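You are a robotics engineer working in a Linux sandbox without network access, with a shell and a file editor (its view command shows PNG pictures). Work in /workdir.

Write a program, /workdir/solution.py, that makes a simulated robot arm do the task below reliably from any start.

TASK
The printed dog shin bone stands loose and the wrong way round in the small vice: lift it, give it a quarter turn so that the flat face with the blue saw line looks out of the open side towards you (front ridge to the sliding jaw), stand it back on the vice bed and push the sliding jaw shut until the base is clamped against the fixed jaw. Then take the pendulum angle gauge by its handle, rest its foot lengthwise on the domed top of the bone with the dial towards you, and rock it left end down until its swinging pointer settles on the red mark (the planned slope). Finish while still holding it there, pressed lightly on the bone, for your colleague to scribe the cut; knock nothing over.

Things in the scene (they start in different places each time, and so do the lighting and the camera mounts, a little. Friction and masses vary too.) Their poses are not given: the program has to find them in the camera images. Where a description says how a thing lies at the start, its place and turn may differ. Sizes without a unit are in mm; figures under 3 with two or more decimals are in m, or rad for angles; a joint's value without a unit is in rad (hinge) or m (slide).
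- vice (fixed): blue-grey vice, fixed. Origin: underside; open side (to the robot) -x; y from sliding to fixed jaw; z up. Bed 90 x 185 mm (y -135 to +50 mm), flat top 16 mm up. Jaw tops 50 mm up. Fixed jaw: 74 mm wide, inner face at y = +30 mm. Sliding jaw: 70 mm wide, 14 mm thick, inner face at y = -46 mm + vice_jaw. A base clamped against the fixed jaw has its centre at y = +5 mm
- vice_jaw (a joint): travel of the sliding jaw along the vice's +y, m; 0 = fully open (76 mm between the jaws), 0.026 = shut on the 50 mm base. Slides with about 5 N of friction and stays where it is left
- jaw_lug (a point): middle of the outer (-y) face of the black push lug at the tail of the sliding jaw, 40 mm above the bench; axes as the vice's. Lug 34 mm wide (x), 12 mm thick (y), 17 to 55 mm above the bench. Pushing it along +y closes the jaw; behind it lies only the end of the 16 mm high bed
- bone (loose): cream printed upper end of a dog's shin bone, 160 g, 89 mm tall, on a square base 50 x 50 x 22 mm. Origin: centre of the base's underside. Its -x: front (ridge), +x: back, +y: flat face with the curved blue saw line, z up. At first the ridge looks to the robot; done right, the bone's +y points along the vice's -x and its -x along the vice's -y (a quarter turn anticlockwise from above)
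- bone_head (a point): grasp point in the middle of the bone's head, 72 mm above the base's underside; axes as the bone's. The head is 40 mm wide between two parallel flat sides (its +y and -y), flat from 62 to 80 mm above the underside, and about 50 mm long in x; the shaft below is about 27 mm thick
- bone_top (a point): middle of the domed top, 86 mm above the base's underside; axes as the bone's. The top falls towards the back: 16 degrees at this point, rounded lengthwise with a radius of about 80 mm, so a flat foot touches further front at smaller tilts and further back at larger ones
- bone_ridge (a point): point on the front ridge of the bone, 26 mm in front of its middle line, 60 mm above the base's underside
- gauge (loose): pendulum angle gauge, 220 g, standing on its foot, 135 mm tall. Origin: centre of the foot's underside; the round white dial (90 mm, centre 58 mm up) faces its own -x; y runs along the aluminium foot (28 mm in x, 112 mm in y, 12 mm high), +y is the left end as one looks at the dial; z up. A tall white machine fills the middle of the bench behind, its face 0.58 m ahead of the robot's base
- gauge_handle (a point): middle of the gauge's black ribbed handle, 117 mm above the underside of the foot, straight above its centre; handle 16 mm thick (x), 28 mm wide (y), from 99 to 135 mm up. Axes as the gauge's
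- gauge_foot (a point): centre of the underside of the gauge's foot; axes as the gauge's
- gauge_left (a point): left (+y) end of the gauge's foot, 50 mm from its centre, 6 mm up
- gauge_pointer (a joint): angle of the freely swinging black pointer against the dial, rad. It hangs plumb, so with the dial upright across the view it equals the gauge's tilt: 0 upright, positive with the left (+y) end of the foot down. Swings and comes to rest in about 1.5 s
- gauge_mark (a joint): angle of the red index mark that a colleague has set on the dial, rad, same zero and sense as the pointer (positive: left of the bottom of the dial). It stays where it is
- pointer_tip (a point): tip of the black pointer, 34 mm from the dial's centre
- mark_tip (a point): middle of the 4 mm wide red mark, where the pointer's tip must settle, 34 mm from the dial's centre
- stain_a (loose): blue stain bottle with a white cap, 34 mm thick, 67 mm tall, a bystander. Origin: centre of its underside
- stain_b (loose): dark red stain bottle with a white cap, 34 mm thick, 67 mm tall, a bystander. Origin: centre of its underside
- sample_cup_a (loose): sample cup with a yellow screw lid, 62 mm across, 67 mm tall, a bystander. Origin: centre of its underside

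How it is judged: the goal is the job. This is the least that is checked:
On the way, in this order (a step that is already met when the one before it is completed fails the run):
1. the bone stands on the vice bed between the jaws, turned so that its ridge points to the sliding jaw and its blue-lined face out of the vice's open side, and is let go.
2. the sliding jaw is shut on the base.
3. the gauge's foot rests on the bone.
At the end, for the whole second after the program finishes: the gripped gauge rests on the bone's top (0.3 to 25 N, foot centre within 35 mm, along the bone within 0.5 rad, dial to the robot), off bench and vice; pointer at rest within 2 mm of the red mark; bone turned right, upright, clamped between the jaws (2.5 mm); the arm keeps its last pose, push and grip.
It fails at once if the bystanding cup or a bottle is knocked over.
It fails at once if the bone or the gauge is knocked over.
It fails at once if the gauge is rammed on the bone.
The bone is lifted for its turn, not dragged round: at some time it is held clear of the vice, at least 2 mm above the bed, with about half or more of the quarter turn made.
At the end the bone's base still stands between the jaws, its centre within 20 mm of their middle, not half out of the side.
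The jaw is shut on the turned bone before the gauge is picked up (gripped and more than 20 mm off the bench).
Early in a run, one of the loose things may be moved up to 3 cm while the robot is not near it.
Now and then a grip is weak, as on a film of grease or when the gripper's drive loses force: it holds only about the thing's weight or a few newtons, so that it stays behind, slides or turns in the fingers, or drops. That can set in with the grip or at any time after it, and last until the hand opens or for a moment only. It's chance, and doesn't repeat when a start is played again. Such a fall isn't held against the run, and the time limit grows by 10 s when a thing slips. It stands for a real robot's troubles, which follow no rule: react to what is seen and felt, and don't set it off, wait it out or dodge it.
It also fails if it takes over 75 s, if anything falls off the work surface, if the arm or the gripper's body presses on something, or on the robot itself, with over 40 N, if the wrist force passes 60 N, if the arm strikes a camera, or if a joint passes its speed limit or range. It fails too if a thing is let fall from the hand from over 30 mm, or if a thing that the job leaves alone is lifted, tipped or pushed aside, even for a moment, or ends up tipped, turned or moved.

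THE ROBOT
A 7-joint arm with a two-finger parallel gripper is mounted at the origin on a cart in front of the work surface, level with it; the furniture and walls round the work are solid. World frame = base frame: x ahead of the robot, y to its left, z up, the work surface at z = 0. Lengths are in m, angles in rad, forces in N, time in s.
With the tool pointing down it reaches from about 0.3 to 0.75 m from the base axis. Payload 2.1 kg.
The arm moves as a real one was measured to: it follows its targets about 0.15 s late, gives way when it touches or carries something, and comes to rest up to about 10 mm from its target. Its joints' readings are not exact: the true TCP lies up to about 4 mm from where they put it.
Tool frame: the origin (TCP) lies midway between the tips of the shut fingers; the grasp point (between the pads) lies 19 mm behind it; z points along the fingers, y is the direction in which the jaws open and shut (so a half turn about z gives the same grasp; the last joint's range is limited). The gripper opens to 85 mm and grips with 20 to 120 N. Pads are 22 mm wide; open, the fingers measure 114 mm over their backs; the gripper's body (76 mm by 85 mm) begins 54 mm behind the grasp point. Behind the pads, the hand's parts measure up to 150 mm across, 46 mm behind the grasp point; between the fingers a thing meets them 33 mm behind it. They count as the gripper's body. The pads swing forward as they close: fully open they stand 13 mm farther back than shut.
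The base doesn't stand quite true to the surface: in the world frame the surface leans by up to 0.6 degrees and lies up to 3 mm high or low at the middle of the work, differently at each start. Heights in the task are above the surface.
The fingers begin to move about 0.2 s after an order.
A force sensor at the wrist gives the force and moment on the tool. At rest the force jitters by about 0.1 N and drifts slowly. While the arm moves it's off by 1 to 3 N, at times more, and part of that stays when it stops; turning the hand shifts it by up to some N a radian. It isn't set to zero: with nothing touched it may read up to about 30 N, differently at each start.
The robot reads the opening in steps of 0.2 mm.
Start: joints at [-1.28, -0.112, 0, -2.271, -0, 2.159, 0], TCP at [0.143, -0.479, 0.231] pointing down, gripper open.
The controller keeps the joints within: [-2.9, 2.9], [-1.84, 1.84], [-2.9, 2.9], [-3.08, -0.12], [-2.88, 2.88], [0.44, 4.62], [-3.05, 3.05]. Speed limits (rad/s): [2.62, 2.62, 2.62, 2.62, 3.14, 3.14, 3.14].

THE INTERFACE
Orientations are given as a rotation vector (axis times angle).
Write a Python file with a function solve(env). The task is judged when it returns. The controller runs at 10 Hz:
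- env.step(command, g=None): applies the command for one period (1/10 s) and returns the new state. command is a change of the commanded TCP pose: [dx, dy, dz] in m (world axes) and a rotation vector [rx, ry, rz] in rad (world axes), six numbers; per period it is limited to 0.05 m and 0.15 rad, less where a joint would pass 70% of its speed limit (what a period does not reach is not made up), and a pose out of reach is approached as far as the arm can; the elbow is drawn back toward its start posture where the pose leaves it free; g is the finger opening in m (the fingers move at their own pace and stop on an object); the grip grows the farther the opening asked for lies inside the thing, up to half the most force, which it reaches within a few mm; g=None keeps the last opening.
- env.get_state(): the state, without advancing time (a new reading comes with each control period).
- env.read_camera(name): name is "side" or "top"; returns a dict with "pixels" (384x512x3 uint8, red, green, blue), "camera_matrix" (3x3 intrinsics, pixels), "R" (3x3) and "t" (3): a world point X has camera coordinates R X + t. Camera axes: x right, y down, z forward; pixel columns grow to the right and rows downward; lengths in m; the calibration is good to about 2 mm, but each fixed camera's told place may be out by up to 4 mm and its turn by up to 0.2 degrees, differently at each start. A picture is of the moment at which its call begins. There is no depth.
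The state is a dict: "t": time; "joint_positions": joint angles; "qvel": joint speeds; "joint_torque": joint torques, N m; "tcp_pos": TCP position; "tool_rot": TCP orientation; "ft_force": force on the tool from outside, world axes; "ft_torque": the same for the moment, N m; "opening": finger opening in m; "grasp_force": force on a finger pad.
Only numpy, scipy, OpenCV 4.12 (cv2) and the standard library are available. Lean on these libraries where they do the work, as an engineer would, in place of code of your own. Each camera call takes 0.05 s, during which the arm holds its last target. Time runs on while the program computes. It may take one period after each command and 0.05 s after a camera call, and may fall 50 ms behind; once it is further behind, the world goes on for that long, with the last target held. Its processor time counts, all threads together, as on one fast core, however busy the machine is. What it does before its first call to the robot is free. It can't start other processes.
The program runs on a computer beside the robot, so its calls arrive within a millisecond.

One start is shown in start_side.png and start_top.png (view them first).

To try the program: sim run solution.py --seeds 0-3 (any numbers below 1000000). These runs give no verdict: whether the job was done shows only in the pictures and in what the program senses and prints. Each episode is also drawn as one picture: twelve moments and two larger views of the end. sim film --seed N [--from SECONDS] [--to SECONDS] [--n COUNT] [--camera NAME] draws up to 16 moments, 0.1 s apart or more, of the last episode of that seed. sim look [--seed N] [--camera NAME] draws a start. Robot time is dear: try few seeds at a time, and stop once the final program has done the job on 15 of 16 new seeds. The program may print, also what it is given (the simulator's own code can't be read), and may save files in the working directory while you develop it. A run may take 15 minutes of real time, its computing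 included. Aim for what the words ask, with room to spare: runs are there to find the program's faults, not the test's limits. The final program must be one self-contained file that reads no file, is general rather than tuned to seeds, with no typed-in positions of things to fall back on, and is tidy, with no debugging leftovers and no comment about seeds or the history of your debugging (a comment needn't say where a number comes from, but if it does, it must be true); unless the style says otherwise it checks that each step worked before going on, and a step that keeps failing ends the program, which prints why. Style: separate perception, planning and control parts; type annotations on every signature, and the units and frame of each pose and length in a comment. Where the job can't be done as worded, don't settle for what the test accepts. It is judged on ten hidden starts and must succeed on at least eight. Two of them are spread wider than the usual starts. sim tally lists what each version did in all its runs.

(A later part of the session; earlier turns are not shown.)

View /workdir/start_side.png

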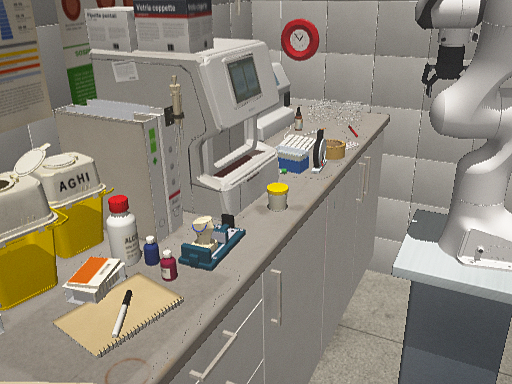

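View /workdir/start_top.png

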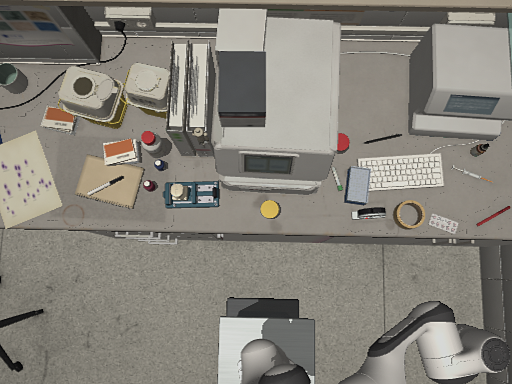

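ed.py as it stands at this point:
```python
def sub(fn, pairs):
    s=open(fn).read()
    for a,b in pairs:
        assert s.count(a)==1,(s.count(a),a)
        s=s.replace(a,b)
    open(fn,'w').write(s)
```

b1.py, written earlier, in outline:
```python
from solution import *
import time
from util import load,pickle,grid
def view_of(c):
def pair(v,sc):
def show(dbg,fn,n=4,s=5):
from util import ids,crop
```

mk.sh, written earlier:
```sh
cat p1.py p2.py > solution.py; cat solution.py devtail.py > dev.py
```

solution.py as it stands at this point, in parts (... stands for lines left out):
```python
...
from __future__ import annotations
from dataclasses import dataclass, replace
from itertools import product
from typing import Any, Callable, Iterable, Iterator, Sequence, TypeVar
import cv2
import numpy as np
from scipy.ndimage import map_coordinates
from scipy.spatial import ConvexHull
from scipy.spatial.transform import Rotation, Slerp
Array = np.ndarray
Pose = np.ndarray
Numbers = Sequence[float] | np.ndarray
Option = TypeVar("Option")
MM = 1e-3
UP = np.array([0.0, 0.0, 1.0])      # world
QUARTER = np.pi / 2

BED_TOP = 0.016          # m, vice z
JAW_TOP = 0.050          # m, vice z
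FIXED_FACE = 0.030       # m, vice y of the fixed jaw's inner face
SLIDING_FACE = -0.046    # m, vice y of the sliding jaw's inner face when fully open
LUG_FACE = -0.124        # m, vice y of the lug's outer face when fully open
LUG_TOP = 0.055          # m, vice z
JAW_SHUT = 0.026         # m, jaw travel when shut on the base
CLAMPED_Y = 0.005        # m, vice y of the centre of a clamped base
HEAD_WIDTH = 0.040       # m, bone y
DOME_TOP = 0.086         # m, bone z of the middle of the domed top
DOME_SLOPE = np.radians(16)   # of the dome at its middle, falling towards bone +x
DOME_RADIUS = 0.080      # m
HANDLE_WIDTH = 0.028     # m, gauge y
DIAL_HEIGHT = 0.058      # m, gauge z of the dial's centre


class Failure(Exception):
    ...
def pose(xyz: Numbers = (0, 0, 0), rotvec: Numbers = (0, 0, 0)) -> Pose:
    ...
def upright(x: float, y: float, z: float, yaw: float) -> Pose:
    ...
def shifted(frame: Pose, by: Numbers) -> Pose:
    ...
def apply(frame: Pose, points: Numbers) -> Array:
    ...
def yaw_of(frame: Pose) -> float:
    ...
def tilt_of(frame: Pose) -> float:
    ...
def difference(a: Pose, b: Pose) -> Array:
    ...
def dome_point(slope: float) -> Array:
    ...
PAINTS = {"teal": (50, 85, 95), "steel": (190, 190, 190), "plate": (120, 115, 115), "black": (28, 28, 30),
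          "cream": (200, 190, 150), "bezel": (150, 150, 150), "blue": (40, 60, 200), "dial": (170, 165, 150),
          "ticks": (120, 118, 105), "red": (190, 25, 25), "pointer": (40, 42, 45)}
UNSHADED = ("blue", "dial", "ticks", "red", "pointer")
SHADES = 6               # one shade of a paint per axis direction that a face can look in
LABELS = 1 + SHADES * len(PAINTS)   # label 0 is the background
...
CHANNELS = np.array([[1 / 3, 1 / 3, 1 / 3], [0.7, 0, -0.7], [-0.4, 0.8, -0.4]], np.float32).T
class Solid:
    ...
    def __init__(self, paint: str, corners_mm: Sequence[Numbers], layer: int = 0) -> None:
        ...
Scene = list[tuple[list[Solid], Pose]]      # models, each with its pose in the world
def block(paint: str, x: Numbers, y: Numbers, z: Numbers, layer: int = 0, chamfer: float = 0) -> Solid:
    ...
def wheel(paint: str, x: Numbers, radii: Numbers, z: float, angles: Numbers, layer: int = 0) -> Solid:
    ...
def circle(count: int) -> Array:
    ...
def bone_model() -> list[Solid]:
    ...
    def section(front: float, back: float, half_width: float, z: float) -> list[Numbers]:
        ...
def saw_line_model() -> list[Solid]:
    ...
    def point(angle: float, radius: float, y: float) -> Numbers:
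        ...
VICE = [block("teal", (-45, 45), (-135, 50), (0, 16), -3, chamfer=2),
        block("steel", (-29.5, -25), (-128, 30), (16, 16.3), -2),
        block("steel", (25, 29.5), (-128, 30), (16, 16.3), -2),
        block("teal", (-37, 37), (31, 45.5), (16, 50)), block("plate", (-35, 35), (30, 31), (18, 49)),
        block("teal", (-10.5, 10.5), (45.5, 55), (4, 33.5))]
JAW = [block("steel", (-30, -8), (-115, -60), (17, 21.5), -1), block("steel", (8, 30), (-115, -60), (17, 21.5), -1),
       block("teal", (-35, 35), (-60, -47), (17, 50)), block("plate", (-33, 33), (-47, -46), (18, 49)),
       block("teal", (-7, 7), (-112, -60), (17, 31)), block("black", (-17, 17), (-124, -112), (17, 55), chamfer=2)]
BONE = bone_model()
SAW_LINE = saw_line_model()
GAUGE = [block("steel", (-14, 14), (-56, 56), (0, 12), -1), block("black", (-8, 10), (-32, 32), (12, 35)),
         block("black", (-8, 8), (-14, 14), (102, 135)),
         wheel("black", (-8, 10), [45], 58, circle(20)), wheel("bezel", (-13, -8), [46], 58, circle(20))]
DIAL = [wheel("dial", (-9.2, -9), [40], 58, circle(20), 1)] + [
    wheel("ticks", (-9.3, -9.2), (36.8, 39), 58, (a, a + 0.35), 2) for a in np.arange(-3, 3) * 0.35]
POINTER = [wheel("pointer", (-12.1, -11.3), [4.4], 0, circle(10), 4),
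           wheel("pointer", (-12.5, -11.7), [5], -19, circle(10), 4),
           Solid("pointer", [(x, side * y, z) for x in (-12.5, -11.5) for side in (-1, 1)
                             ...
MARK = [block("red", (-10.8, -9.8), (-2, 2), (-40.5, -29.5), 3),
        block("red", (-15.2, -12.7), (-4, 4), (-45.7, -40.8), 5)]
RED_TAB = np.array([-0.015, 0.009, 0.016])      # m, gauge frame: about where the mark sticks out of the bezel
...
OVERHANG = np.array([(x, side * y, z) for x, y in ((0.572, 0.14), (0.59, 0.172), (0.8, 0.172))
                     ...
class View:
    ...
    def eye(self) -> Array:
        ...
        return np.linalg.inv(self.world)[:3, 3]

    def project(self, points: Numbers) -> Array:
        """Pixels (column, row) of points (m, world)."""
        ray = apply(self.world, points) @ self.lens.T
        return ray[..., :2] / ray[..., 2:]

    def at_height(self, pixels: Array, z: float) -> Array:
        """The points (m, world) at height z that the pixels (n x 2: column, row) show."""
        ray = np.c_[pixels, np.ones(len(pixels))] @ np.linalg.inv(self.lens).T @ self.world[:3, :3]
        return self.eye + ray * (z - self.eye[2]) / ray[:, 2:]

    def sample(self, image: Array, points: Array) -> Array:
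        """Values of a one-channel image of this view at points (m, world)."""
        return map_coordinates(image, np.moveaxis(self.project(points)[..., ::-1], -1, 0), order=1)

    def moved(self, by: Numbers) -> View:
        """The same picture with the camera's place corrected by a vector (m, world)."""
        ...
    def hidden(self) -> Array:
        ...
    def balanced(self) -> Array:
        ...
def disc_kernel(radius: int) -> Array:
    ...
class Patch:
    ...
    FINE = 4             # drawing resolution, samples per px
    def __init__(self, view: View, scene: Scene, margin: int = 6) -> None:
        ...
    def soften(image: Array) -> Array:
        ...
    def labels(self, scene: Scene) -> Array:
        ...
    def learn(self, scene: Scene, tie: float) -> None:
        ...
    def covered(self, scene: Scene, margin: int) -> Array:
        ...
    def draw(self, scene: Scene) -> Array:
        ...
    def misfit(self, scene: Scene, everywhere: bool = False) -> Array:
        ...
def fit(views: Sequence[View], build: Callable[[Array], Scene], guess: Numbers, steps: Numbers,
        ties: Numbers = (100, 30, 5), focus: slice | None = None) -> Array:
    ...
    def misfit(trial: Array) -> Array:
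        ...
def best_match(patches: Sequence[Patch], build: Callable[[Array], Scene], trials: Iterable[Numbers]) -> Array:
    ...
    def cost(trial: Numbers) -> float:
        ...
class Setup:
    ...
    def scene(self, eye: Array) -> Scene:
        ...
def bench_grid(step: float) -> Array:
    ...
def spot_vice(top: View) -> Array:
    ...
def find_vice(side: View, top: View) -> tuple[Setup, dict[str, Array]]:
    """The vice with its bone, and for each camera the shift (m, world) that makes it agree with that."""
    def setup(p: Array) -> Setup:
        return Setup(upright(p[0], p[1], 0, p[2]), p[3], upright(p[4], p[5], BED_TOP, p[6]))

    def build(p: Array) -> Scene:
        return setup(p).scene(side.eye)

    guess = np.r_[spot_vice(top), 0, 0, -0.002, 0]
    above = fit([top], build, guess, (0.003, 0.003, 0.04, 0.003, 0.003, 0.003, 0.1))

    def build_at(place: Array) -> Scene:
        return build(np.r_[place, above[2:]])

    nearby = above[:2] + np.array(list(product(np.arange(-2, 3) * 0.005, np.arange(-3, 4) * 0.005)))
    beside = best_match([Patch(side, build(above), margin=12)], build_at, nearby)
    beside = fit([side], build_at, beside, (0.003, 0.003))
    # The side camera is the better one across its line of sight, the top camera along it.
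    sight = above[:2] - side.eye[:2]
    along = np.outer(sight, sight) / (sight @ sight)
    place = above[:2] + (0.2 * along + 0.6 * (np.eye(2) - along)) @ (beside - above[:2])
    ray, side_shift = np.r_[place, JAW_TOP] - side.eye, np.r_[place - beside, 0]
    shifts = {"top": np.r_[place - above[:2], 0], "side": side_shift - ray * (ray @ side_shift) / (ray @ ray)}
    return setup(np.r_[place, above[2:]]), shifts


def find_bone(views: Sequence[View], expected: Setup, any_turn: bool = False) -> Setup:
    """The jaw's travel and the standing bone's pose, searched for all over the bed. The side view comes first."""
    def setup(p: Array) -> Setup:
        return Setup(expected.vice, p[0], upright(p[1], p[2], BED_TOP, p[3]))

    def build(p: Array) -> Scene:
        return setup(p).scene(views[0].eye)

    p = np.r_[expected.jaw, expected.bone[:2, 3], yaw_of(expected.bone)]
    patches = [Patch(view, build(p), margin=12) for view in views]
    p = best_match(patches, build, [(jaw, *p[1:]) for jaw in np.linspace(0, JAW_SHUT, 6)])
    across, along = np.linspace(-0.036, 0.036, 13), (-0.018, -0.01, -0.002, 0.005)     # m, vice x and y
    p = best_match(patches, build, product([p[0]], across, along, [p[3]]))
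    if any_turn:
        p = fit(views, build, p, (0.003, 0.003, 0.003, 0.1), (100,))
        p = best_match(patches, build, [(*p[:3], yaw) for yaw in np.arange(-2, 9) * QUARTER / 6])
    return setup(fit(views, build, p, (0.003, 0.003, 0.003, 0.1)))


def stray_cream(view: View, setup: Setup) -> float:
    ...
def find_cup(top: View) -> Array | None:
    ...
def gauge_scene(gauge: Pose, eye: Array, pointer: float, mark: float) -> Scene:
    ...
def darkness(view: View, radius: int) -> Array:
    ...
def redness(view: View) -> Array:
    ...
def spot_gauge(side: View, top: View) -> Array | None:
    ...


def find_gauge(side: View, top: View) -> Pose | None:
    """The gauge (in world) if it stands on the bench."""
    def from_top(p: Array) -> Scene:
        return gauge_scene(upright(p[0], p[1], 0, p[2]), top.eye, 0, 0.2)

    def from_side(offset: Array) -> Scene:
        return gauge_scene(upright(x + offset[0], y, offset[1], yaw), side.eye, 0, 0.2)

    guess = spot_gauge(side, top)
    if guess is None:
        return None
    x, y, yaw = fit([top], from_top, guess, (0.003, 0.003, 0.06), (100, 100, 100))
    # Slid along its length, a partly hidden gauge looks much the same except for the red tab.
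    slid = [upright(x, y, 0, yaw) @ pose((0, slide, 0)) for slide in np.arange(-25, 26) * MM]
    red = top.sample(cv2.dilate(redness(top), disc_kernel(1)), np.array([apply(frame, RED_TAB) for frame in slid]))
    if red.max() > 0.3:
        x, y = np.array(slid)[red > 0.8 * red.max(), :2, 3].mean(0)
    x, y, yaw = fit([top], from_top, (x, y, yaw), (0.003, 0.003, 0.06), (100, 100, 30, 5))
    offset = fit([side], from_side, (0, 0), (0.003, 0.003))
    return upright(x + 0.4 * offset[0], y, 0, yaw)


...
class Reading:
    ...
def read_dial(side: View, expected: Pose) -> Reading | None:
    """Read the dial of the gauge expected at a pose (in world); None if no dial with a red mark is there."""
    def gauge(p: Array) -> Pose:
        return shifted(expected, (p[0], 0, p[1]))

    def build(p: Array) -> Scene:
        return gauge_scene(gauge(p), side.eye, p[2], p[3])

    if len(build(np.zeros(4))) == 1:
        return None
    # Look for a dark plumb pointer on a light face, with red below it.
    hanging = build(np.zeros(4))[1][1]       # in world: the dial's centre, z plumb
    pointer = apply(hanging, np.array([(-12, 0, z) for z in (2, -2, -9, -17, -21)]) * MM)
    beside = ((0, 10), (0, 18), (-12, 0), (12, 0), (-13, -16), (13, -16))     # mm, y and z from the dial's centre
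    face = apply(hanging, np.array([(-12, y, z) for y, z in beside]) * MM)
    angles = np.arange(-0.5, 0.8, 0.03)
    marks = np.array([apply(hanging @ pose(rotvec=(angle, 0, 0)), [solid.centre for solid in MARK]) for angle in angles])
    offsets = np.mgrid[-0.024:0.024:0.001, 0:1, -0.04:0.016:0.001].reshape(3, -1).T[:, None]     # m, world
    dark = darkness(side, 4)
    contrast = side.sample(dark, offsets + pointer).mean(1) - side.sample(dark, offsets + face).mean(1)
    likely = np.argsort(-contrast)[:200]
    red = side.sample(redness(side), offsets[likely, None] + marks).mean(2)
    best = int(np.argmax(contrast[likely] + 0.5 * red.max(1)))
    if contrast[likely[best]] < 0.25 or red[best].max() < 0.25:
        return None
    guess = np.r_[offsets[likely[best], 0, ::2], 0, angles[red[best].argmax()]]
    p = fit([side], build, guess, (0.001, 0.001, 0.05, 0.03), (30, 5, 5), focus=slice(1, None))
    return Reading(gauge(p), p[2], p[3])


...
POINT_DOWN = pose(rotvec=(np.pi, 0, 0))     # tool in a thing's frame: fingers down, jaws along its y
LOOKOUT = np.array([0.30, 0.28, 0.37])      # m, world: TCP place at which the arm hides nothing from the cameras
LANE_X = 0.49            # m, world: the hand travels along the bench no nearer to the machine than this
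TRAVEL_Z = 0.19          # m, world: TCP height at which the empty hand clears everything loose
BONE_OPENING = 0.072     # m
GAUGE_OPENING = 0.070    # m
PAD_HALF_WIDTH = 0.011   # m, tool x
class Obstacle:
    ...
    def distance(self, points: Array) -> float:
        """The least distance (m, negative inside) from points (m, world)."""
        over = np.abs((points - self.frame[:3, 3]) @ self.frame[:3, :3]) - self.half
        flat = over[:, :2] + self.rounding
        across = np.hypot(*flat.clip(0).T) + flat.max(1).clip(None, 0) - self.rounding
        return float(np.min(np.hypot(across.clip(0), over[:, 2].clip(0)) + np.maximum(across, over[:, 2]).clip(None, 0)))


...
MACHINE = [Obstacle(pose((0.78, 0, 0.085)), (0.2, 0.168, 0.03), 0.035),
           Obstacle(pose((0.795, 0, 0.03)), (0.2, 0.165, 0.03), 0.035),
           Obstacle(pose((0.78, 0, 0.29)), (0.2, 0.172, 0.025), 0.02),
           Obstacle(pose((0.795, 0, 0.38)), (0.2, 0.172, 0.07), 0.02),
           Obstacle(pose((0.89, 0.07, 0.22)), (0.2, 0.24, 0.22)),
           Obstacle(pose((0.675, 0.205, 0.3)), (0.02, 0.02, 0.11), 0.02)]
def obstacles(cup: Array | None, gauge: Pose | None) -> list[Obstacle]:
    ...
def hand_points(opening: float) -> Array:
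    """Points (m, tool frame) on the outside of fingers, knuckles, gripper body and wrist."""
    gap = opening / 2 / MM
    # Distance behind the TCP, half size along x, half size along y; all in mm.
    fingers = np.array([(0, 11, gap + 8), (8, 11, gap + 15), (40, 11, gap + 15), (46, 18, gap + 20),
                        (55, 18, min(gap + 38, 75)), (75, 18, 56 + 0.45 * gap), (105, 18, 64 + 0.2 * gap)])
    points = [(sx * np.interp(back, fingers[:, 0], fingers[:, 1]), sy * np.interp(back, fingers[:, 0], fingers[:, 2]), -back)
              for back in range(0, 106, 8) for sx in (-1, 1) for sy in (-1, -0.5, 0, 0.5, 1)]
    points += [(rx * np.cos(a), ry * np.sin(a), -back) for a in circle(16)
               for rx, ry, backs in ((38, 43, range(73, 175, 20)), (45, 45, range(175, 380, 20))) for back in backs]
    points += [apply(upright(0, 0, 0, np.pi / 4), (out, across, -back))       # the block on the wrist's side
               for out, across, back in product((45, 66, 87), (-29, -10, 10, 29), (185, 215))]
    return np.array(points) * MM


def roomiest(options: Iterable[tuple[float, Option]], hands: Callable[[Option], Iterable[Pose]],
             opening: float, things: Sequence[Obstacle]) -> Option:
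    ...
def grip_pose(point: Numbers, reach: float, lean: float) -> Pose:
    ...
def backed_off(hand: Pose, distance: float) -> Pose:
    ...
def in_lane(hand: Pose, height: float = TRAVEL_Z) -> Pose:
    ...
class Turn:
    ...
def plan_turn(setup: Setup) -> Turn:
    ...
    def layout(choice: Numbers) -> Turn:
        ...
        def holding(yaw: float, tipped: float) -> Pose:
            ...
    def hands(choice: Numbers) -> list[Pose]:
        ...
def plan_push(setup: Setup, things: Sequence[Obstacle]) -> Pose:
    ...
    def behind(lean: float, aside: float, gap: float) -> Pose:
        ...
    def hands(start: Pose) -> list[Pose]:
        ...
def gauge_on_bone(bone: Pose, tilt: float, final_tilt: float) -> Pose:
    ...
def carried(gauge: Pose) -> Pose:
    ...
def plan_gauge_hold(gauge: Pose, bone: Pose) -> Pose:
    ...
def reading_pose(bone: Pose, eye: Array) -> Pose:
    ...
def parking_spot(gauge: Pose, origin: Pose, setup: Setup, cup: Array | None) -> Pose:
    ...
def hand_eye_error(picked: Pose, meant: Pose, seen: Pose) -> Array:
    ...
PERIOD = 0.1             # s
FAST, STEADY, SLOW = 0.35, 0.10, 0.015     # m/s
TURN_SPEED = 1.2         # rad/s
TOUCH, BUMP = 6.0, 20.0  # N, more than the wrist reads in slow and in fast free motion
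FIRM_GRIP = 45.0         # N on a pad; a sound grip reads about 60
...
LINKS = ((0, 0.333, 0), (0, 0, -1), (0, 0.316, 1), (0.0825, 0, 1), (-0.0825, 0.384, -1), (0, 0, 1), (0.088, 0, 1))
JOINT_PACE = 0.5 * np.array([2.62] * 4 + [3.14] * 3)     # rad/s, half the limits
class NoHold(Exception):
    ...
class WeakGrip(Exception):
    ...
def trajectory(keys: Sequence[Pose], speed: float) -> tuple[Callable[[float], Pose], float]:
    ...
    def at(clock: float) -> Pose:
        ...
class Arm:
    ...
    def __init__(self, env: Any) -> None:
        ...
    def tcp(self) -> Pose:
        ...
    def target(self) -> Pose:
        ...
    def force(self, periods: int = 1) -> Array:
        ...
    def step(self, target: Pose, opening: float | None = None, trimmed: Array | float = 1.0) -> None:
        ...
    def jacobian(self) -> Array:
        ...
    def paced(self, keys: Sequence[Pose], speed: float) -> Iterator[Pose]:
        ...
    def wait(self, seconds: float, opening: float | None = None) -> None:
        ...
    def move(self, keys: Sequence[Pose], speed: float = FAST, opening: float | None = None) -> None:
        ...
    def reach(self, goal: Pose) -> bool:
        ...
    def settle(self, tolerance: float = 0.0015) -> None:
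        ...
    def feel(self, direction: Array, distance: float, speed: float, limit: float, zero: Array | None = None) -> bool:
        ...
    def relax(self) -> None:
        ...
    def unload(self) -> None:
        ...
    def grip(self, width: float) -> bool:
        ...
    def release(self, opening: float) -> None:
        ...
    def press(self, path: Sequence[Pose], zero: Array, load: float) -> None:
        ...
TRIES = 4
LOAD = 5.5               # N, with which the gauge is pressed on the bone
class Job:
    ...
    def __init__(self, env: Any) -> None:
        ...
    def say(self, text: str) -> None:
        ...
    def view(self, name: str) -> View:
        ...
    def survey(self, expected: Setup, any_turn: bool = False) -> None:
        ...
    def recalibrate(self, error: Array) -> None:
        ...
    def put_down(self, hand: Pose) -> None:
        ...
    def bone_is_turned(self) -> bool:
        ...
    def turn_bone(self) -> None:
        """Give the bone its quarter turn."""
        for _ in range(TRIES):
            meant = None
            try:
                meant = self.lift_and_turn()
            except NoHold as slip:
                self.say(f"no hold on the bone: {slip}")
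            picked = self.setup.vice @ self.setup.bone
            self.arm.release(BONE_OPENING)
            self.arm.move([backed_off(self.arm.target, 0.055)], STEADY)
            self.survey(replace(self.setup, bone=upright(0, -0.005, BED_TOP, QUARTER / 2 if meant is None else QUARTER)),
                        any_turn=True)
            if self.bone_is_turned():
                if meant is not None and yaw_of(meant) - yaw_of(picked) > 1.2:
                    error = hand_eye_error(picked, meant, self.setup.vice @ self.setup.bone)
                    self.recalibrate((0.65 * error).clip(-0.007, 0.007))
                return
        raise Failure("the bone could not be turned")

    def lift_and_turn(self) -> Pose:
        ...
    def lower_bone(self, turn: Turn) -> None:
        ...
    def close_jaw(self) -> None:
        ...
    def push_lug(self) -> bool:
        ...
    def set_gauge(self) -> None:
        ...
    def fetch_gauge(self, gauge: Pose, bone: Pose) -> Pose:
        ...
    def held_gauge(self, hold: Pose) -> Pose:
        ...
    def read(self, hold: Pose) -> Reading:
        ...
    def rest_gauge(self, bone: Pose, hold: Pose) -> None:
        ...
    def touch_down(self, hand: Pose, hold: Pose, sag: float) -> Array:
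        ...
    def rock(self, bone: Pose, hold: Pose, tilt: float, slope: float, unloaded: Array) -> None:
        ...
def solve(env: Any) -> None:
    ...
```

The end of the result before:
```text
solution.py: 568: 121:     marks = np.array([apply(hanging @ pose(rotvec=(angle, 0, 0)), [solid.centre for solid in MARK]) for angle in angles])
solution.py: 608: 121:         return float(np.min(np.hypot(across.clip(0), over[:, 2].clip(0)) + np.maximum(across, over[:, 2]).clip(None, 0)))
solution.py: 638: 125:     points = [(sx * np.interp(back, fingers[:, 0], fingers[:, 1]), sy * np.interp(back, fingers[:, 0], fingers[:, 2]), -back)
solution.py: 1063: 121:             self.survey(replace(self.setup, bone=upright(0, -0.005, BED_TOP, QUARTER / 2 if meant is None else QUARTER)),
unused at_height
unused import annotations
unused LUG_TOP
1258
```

```bash
cd /workdir && python3 - <<'E'
from ed import sub
sub('p1.py',[
('''    def at_height(self, pixels: Array, z: float) -> Array:
        """The points (m, world) at height z that the pixels (n x 2: column, row) show."""
        ray = np.c_[pixels, np.ones(len(pixels))] @ np.linalg.inv(self.lens).T @ self.world[:3, :3]
        return self.eye + ray * (z - self.eye[2]) / ray[:, 2:]

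''',''),
("LUG_TOP = 0.055          # m, vice z\n",""),
("DOME_SLOPE = np.radians(16)   # of the dome","DOME_SLOPE = np.radians(16)   # rad, of the dome"),
("    marks = np.array([apply(hanging @ pose(rotvec=(angle, 0, 0)), [solid.centre for solid in MARK]) for angle in angles])",
 "    marks = np.array([apply(hanging @ pose(rotvec=(a, 0, 0)), [solid.centre for solid in MARK]) for a in angles])"),
('''    def setup(p: Array) -> Setup:
        return Setup(upright(p[0], p[1], 0, p[2])''','''    def setup(p: Array) -> Setup:
        """From the vice's x, y (m, world) and yaw, the jaw's travel, and the bone's x, y (m, vice frame) and yaw."""
        return Setup(upright(p[0], p[1], 0, p[2])'''),
('''    def setup(p: Array) -> Setup:
        return Setup(expected.vice''','''    def setup(p: Array) -> Setup:
        """From the jaw's travel and the bone's x, y (m, vice frame) and yaw."""
        return Setup(expected.vice'''),
('''    def from_top(p: Array) -> Scene:
''','''    def from_top(p: Array) -> Scene:
        """From the gauge's x, y (m, world) and yaw."""
'''),
('''    def from_side(offset: Array) -> Scene:
''','''    def from_side(offset: Array) -> Scene:
        """From an offset in x and z (m, world) to what the top camera found."""
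'''),
('''    def gauge(p: Array) -> Pose:
        return shifted(expected, (p[0], 0, p[1]))

    def build(p: Array) -> Scene:
''','''    def gauge(p: Array) -> Pose:
        return shifted(expected, (p[0], 0, p[1]))

    def build(p: Array) -> Scene:
        """From an offset in x and z (m, world) and the angles of pointer and mark."""
'''),
])
sub('p2.py',[
("""        return float(np.min(np.hypot(across.clip(0), over[:, 2].clip(0)) + np.maximum(across, over[:, 2]).clip(None, 0)))
""","""        above = over[:, 2]
        return float(np.min(np.hypot(across.clip(0), above.clip(0)) + np.maximum(across, above).clip(None, 0)))
"""),
("""    fingers = np.array([(0, 11, gap + 8), (8, 11, gap + 15), (40, 11, gap + 15), (46, 18, gap + 20),
                        (55, 18, min(gap + 38, 75)), (75, 18, 56 + 0.45 * gap), (105, 18, 64 + 0.2 * gap)])
    points = [(sx * np.interp(back, fingers[:, 0], fingers[:, 1]), sy * np.interp(back, fingers[:, 0], fingers[:, 2]), -back)
""","""    behind, half_x, half_y = zip((0, 11, gap + 8), (8, 11, gap + 15), (40, 11, gap + 15), (46, 18, gap + 20),
                                 (55, 18, min(gap + 38, 75)), (75, 18, 56 + 0.45 * gap), (105, 18, 64 + 0.2 * gap))
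    points = [(sx * np.interp(back, behind, half_x), sy * np.interp(back, behind, half_y), -back)
"""),
("""            self.survey(replace(self.setup, bone=upright(0, -0.005, BED_TOP, QUARTER / 2 if meant is None else QUARTER)),
                        any_turn=True)
""","""            expected = upright(0, -0.005, BED_TOP, QUARTER / 2 if meant is None else QUARTER)     # in vice frame
            self.survey(replace(self.setup, bone=expected), any_turn=True)
"""),
])
E
sh mk.sh; awk 'length>120{print FILENAME": "FNR": "length": "$0}' solution.py; sim run solution.py --seeds 100-103
```

```text
seed 100: ran (49.92 s, 1.12 s of it while the program computed)
  peaks (forces smoothed over 0.04 s; joint_speed as a share of its limit): {'wrist_N': 17.74, 'joint_speed': 0.47}
  printed:
    [17.5 s] jaw -2.9 mm; bone at (-1.7, -9.9) mm in the vice, turned 1.58 rad
    [17.5 s] hand-eye correction [2.  2.5] mm
    [28.4 s] jaw 24.0 mm; bone at (-1.9, 6.6) mm in the vice, turned 1.63 rad
    [38.4 s] the mark asks for a slope of 0.352 rad
    [46.0 s] gauge tilted 0.369 rad and pressed with 3.7 N; the mark is -0.018 rad from the pointer
    [48.6 s] gauge tilted 0.351 rad and pressed with 4.9 N; the mark is -0.002 rad from the pointer
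    [48.6 s] done: the gauge is held on the bone with its pointer on the mark
seed 101: ran (49.23 s, 0.92 s of it while the program computed)
  peaks (forces smoothed over 0.04 s; joint_speed as a share of its limit): {'wrist_N': 19.03, 'joint_speed': 0.4}
  printed:
    [17.6 s] jaw -1.0 mm; bone at (-2.4, -6.5) mm in the vice, turned 1.61 rad
    [17.6 s] hand-eye correction [2.6 1.1] mm
    [28.3 s] jaw 24.9 mm; bone at (-2.2, 5.0) mm in the vice, turned 1.61 rad
    [37.8 s] the mark asks for a slope of 0.362 rad
    [45.3 s] gauge tilted 0.378 rad and pressed with 4.9 N; the mark is +0.002 rad from the pointer
    [47.9 s] gauge tilted 0.361 rad and pressed with 6.1 N; the mark is +0.007 rad from the pointer
    [47.9 s] done: the gauge is held on the bone with its pointer on the mark
seed 102: ran (46.18 s, 1.12 s of it while the program computed)
  peaks (forces smoothed over 0.04 s; joint_speed as a share of its limit): {'wrist_N': 17.77, 'joint_speed': 0.56}
  printed:
    [17.8 s] jaw 4.0 mm; bone at (-4.5, -5.9) mm in the vice, turned 1.64 rad
    [17.8 s] hand-eye correction [1.1 1. ] mm
    [28.5 s] jaw 21.3 mm; bone at (-4.8, 6.3) mm in the vice, turned 1.62 rad
    [37.6 s] the mark asks for a slope of 0.270 rad
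    [44.8 s] gauge tilted 0.284 rad and pressed with 3.6 N; the mark is -0.006 rad from the pointer
    [44.8 s] done: the gauge is held on the bone with its pointer on the mark
seed 103: ran (60.79 s, 1.44 s of it while the program computed)
  peaks (forces smoothed over 0.04 s; joint_speed as a share of its limit): {'wrist_N': 16.57, 'joint_speed': 0.45}
  printed:
    [16.4 s] jaw -1.0 mm; bone at (-5.4, 3.3) mm in the vice, turned 1.60 rad
    [16.4 s] hand-eye correction [ 3.8 -4.6] mm
    [27.2 s] jaw 24.1 mm; bone at (-6.0, 6.2) mm in the vice, turned 1.62 rad
    [39.2 s] no hold on the gauge: the grip is down to 29 N, so it was put down
    [42.6 s] jaw 22.3 mm; bone at (-6.0, 6.3) mm in the vice, turned 1.62 rad
    [52.2 s] the mark asks for a slope of 0.181 rad
    [59.4 s] gauge tilted 0.189 rad and pressed with 3.9 N; the mark is -0.039 rad from the pointer
    [59.4 s] done: the gauge is held on the bone with its pointer on the mark
seed 100 drawn, picture: /workdir/pics/film_61_100.png
seed 101 drawn, picture: /workdir/pics/film_61_101.png
seed 102 drawn, picture: /workdir/pics/film_61_102.png
seed 103 drawn, picture: /workdir/pics/film_61_103.png
4 run
```

View /workdir/pics/film_61_100.png

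View /workdir/pics/film_61_103.png

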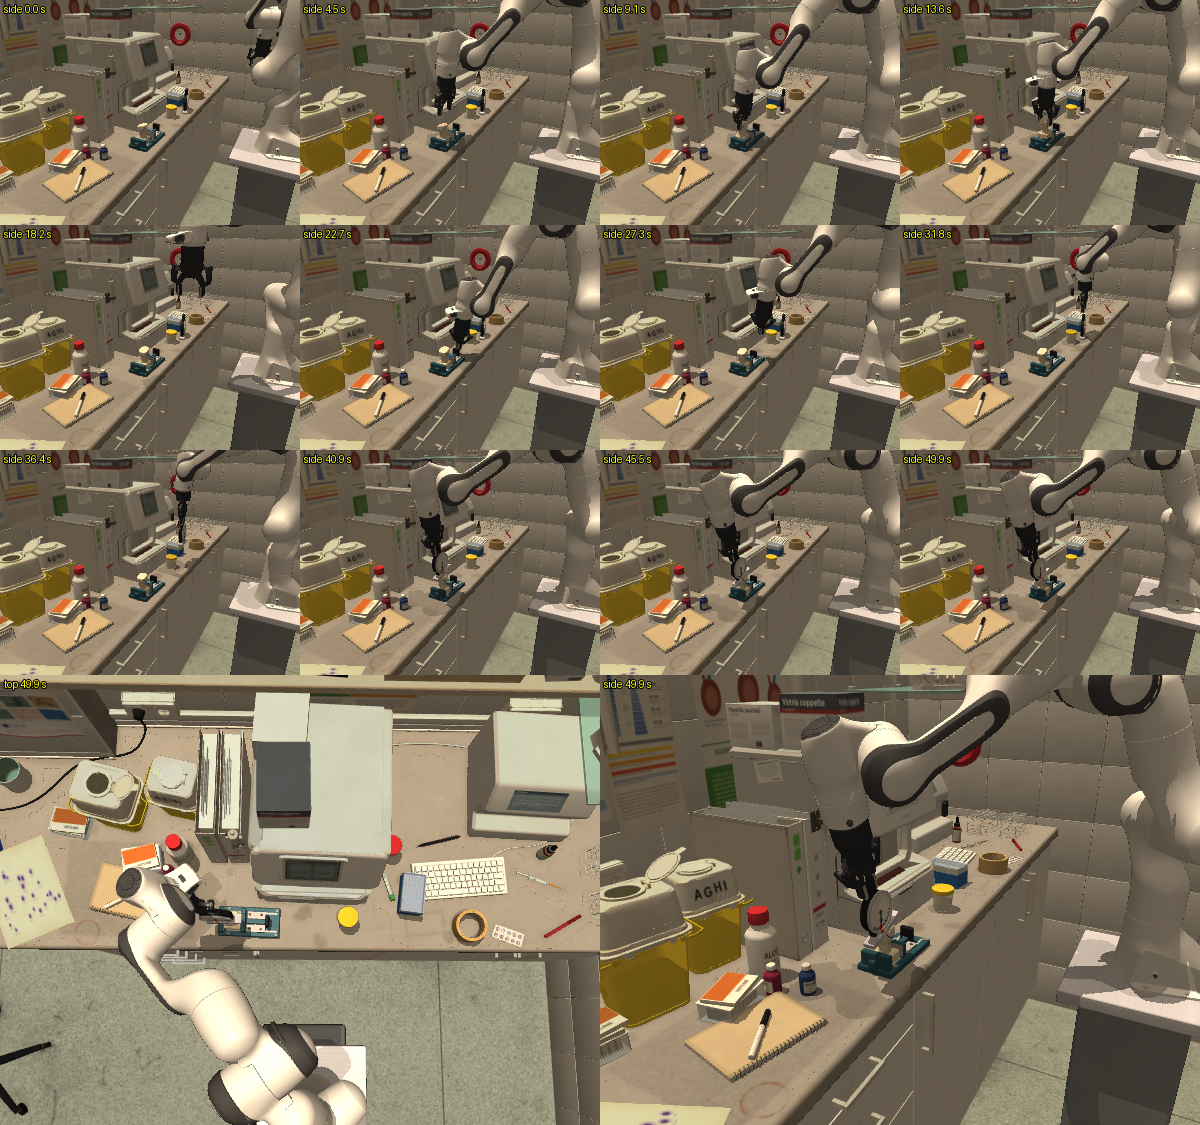

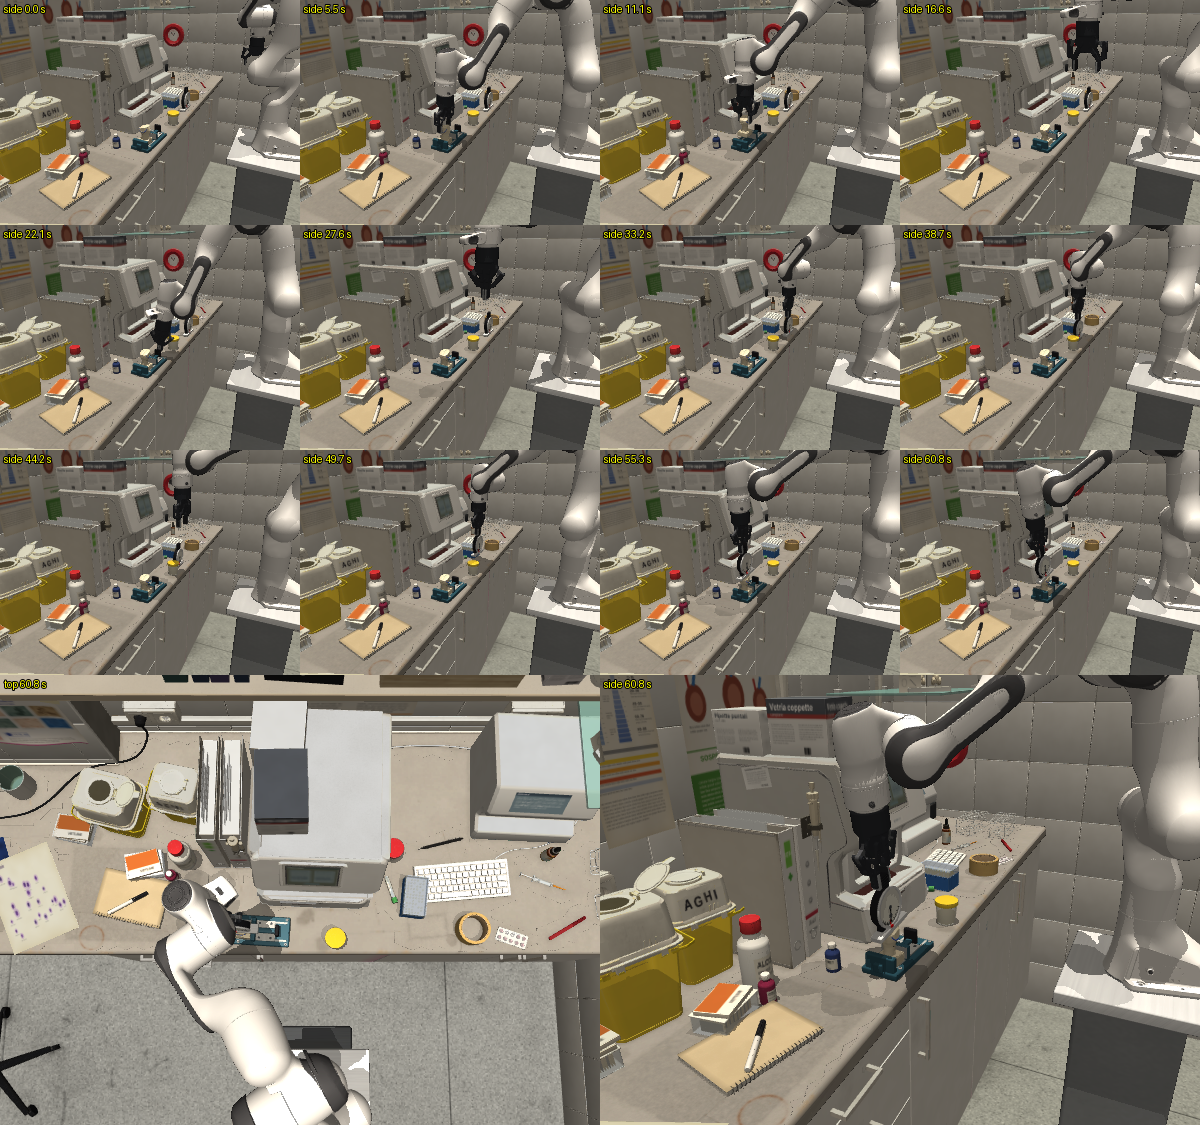

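```bash
cd /workdir && sim run dev.py --seeds 102,103
```

```bash
cd /workdir && cat > b13.py <<'E'
from b1 import *
import sys
for i in map(int,sys.argv[1:]):
    log,V,s,sh=run(i);ks=[k for k,(n,st,v) in enumerate(V) if n=='top']
    out=[]
    for k in ks[1:]:
        side,top=V[k-1][2],V[k][2];e=replace(s,bone=upright(0,0,.016,QUARTER))
        b=find_bone([side,top],e,True)
        def build(p):return Setup(s.vice,p[0],upright(p[1],p[2],.016,p[3])).scene(side.eye)
        p0=np.r_[b.jaw,b.bone[:2,3],yaw_of(b.bone)]
        f=lambda v:(fit(v,build,p0,(0.003,0.003,0.003,0.1))*[1e3,1e3,1e3,1]).round(1)
        print(i,round(V[k][1]['t']),(p0*[1e3,1e3,1e3,1]).round(2),'side',f([side]),'top',f([top]),'init',round(s.jaw*1e3,1))
E
OMP_NUM_THREADS=1 python3 b13.py 2 3 6 9 21 23 32 38 18 10
```

```text
seed 102: ran (51.91 s, 1.11 s of it while the program computed)
  peaks (forces smoothed over 0.04 s; joint_speed as a share of its limit): {'wrist_N': 17.72, 'joint_speed': 0.56}
  printed:
    [17.8 s] jaw 4.0 mm; bone at (-4.6, -5.8) mm in the vice, turned 1.64 rad
    [17.8 s] hand-eye correction [1.1 1. ] mm
    [28.5 s] jaw 21.3 mm; bone at (-4.8, 6.2) mm in the vice, turned 1.62 rad
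    [37.5 s] the mark asks for a slope of 0.269 rad
    [44.7 s] gauge tilted 0.283 rad and pressed with 3.8 N; the mark is -0.004 rad from the pointer
    close-up: -0.016 -0.001
    [50.5 s] done: the gauge is held on the bone with its pointer on the mark
    id 963795
    weak [] 0
seed 103: ran (52.41 s, 1.11 s of it while the program computed)
  peaks (forces smoothed over 0.04 s; joint_speed as a share of its limit): {'wrist_N': 16.61, 'joint_speed': 0.47}
  printed:
    [16.5 s] jaw -1.0 mm; bone at (-5.4, 3.2) mm in the vice, turned 1.60 rad
    [16.5 s] hand-eye correction [ 3.8 -4.5] mm
    [27.3 s] jaw 24.1 mm; bone at (-6.0, 6.3) mm in the vice, turned 1.62 rad
    [37.9 s] the mark asks for a slope of 0.178 rad
    [45.2 s] gauge tilted 0.187 rad and pressed with 4.0 N; the mark is -0.030 rad from the pointer
    close-up: -0.026 0.003
    [51.0 s] done: the gauge is held on the bone with its pointer on the mark
    id 540987
    weak [] 0
seed 102 drawn, picture: /workdir/pics/film_63_102.png
seed 103 drawn, picture: /workdir/pics/film_63_103.png
2 run
```

```text
2 16 [ 4.57 -8.72 -1.14  1.58] side [  5.8 -10.6   0.9   1.6] top [ 1.8 -8.  -1.8  1.5] init 2.0
2 26 [25.34 -9.45  7.88  1.73] side [ 25.8 -11.3   9.8   1.7] top [22.9 -8.9  7.5  1.7] init 2.0
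3 16 [-0.45 -3.07 -8.08  1.55] side [-0.3 -3.1 -8.   1.6] top [-1.  -3.1 -7.9  1.5] init -3.0
3 26 [23.88 -3.98  5.03  1.63] side [23.7 -4.5  6.3  1.7] top [25.1 -3.3  3.6  1.6] init -3.0
6 16 [-0.04  0.38 -9.7   1.57] side [-0.1  0.3 -9.5  1.6] top [ 0.1  1.  -9.8  1.6] init -0.3
6 27 [24.6  -0.08  5.02  1.63] side [24.1 -0.3  5.4  1.7] top [25.3  0.3  4.6  1.7] init -0.3
9 11 [ 1.21 -4.45  6.23  1.56] side [ 1.4 -4.   5.2  1.5] top [ 1.1 -4.4  6.5  1.6] init -0.6
9 25 [ 0.92  1.16 -2.21  1.59] side [ 1.3  0.2 -1.   1.6] top [ 0.5  3.5 -3.3  1.5] init -0.6
9 36 [25.76  0.71  6.94  1.67] side [25.1  0.   8.1  1.7] top [26.9  2.3  5.3  1.8] init -0.6
21 16 [ 3.52 -3.14  0.12  1.61] side [ 2.7 -3.5  0.7  1.6] top [ 5.1 -1.  -0.3  1.6] init 4.1
21 27 [24.28 -3.02  4.63  1.59] side [22.5 -3.4  4.6  1.6] top [25.5 -1.2  3.5  1.5] init 4.1
23 16 [ 3.98 -0.52 -5.82  1.71] side [ 4.  -0.9 -6.7  1.7] top [ 3.7 -0.5 -6.8  1.6] init 1.0
23 27 [24.66 -1.55  6.99  1.76] side [23.8 -2.4  8.4  1.8] top [25.9 -0.9  7.   1.6] init 1.0
23 37 [25.89 -1.44  6.71  1.76] side [23.8 -2.3  8.3  1.8] top [27.2 -0.9  6.8  1.6] init 1.0
32 15 [ 5.75 -0.55  3.83  1.63] side [ 6.2 -1.3  4.9  1.7] top [5.  0.2 2.8 1.6] init 4.4
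32 30 [25.64 -0.54  5.96  1.63] side [25.3 -1.5  7.2  1.7] top [25.8  0.   5.1  1.5] init 4.4
38 16 [ 9.42 -9.3   2.12  1.6 ] side [ 10.3 -11.    3.6   1.6] top [ 7.9 -7.8  0.5  1.5] init 7.2
38 26 [22.14 -9.95  7.82  1.66] side [ 23.3 -11.3   9.3   1.7] top [21.5 -8.5  6.3  1.7] init 7.2
18 17 [ 0.96 -4.08 -0.05  1.63] side [ 1.6 -4.6  0.3  1.7] top [ 0.1 -3.   0.   1.6] init -1.2
18 27 [24.96 -4.65  4.39  1.62] side [23.6 -5.2  5.1  1.7] top [26.4 -3.3  3.9  1.5] init -1.2
18 39 [24.99 -4.66  4.43  1.62] side [23.7 -5.4  5.3  1.7] top [26.4 -3.4  4.   1.5] init -1.2
18 49 [24.96 -4.59  4.4   1.62] side [23.7 -5.2  5.1  1.7] top [26.4 -3.5  4.   1.6] init -1.2
10 16 [ 3.45 -2.67  0.77  1.62] side [ 2.9 -3.8  2.1  1.7] top [ 3.3 -1.1  0.3  1.6] init 3.0
10 27 [24.86 -2.63  5.1   1.63] side [23.8 -4.1  7.2  1.7] top [25.4 -1.5  3.   1.6] init 3.0
10 41 [24.86 -2.7   5.14  1.64] side [23.8 -4.2  7.2  1.7] top [25.4 -1.3  3.1  1.6] init 3.0
10 48 [24.85 -2.71  5.13  1.64] side [23.8 -4.3  7.2  1.7] top [25.4 -1.3  3.1  1.6] init 3.0
10 56 [24.85 -2.72  5.25  1.65] side [23.8 -4.1  7.2  1.7] top [25.4 -1.5  3.   1.6] init 3.0
10 63 [24.85 -2.73  5.26  1.64] side [23.8 -4.2  7.3  1.7] top [25.4 -1.3  3.1  1.6] init 3.0
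```

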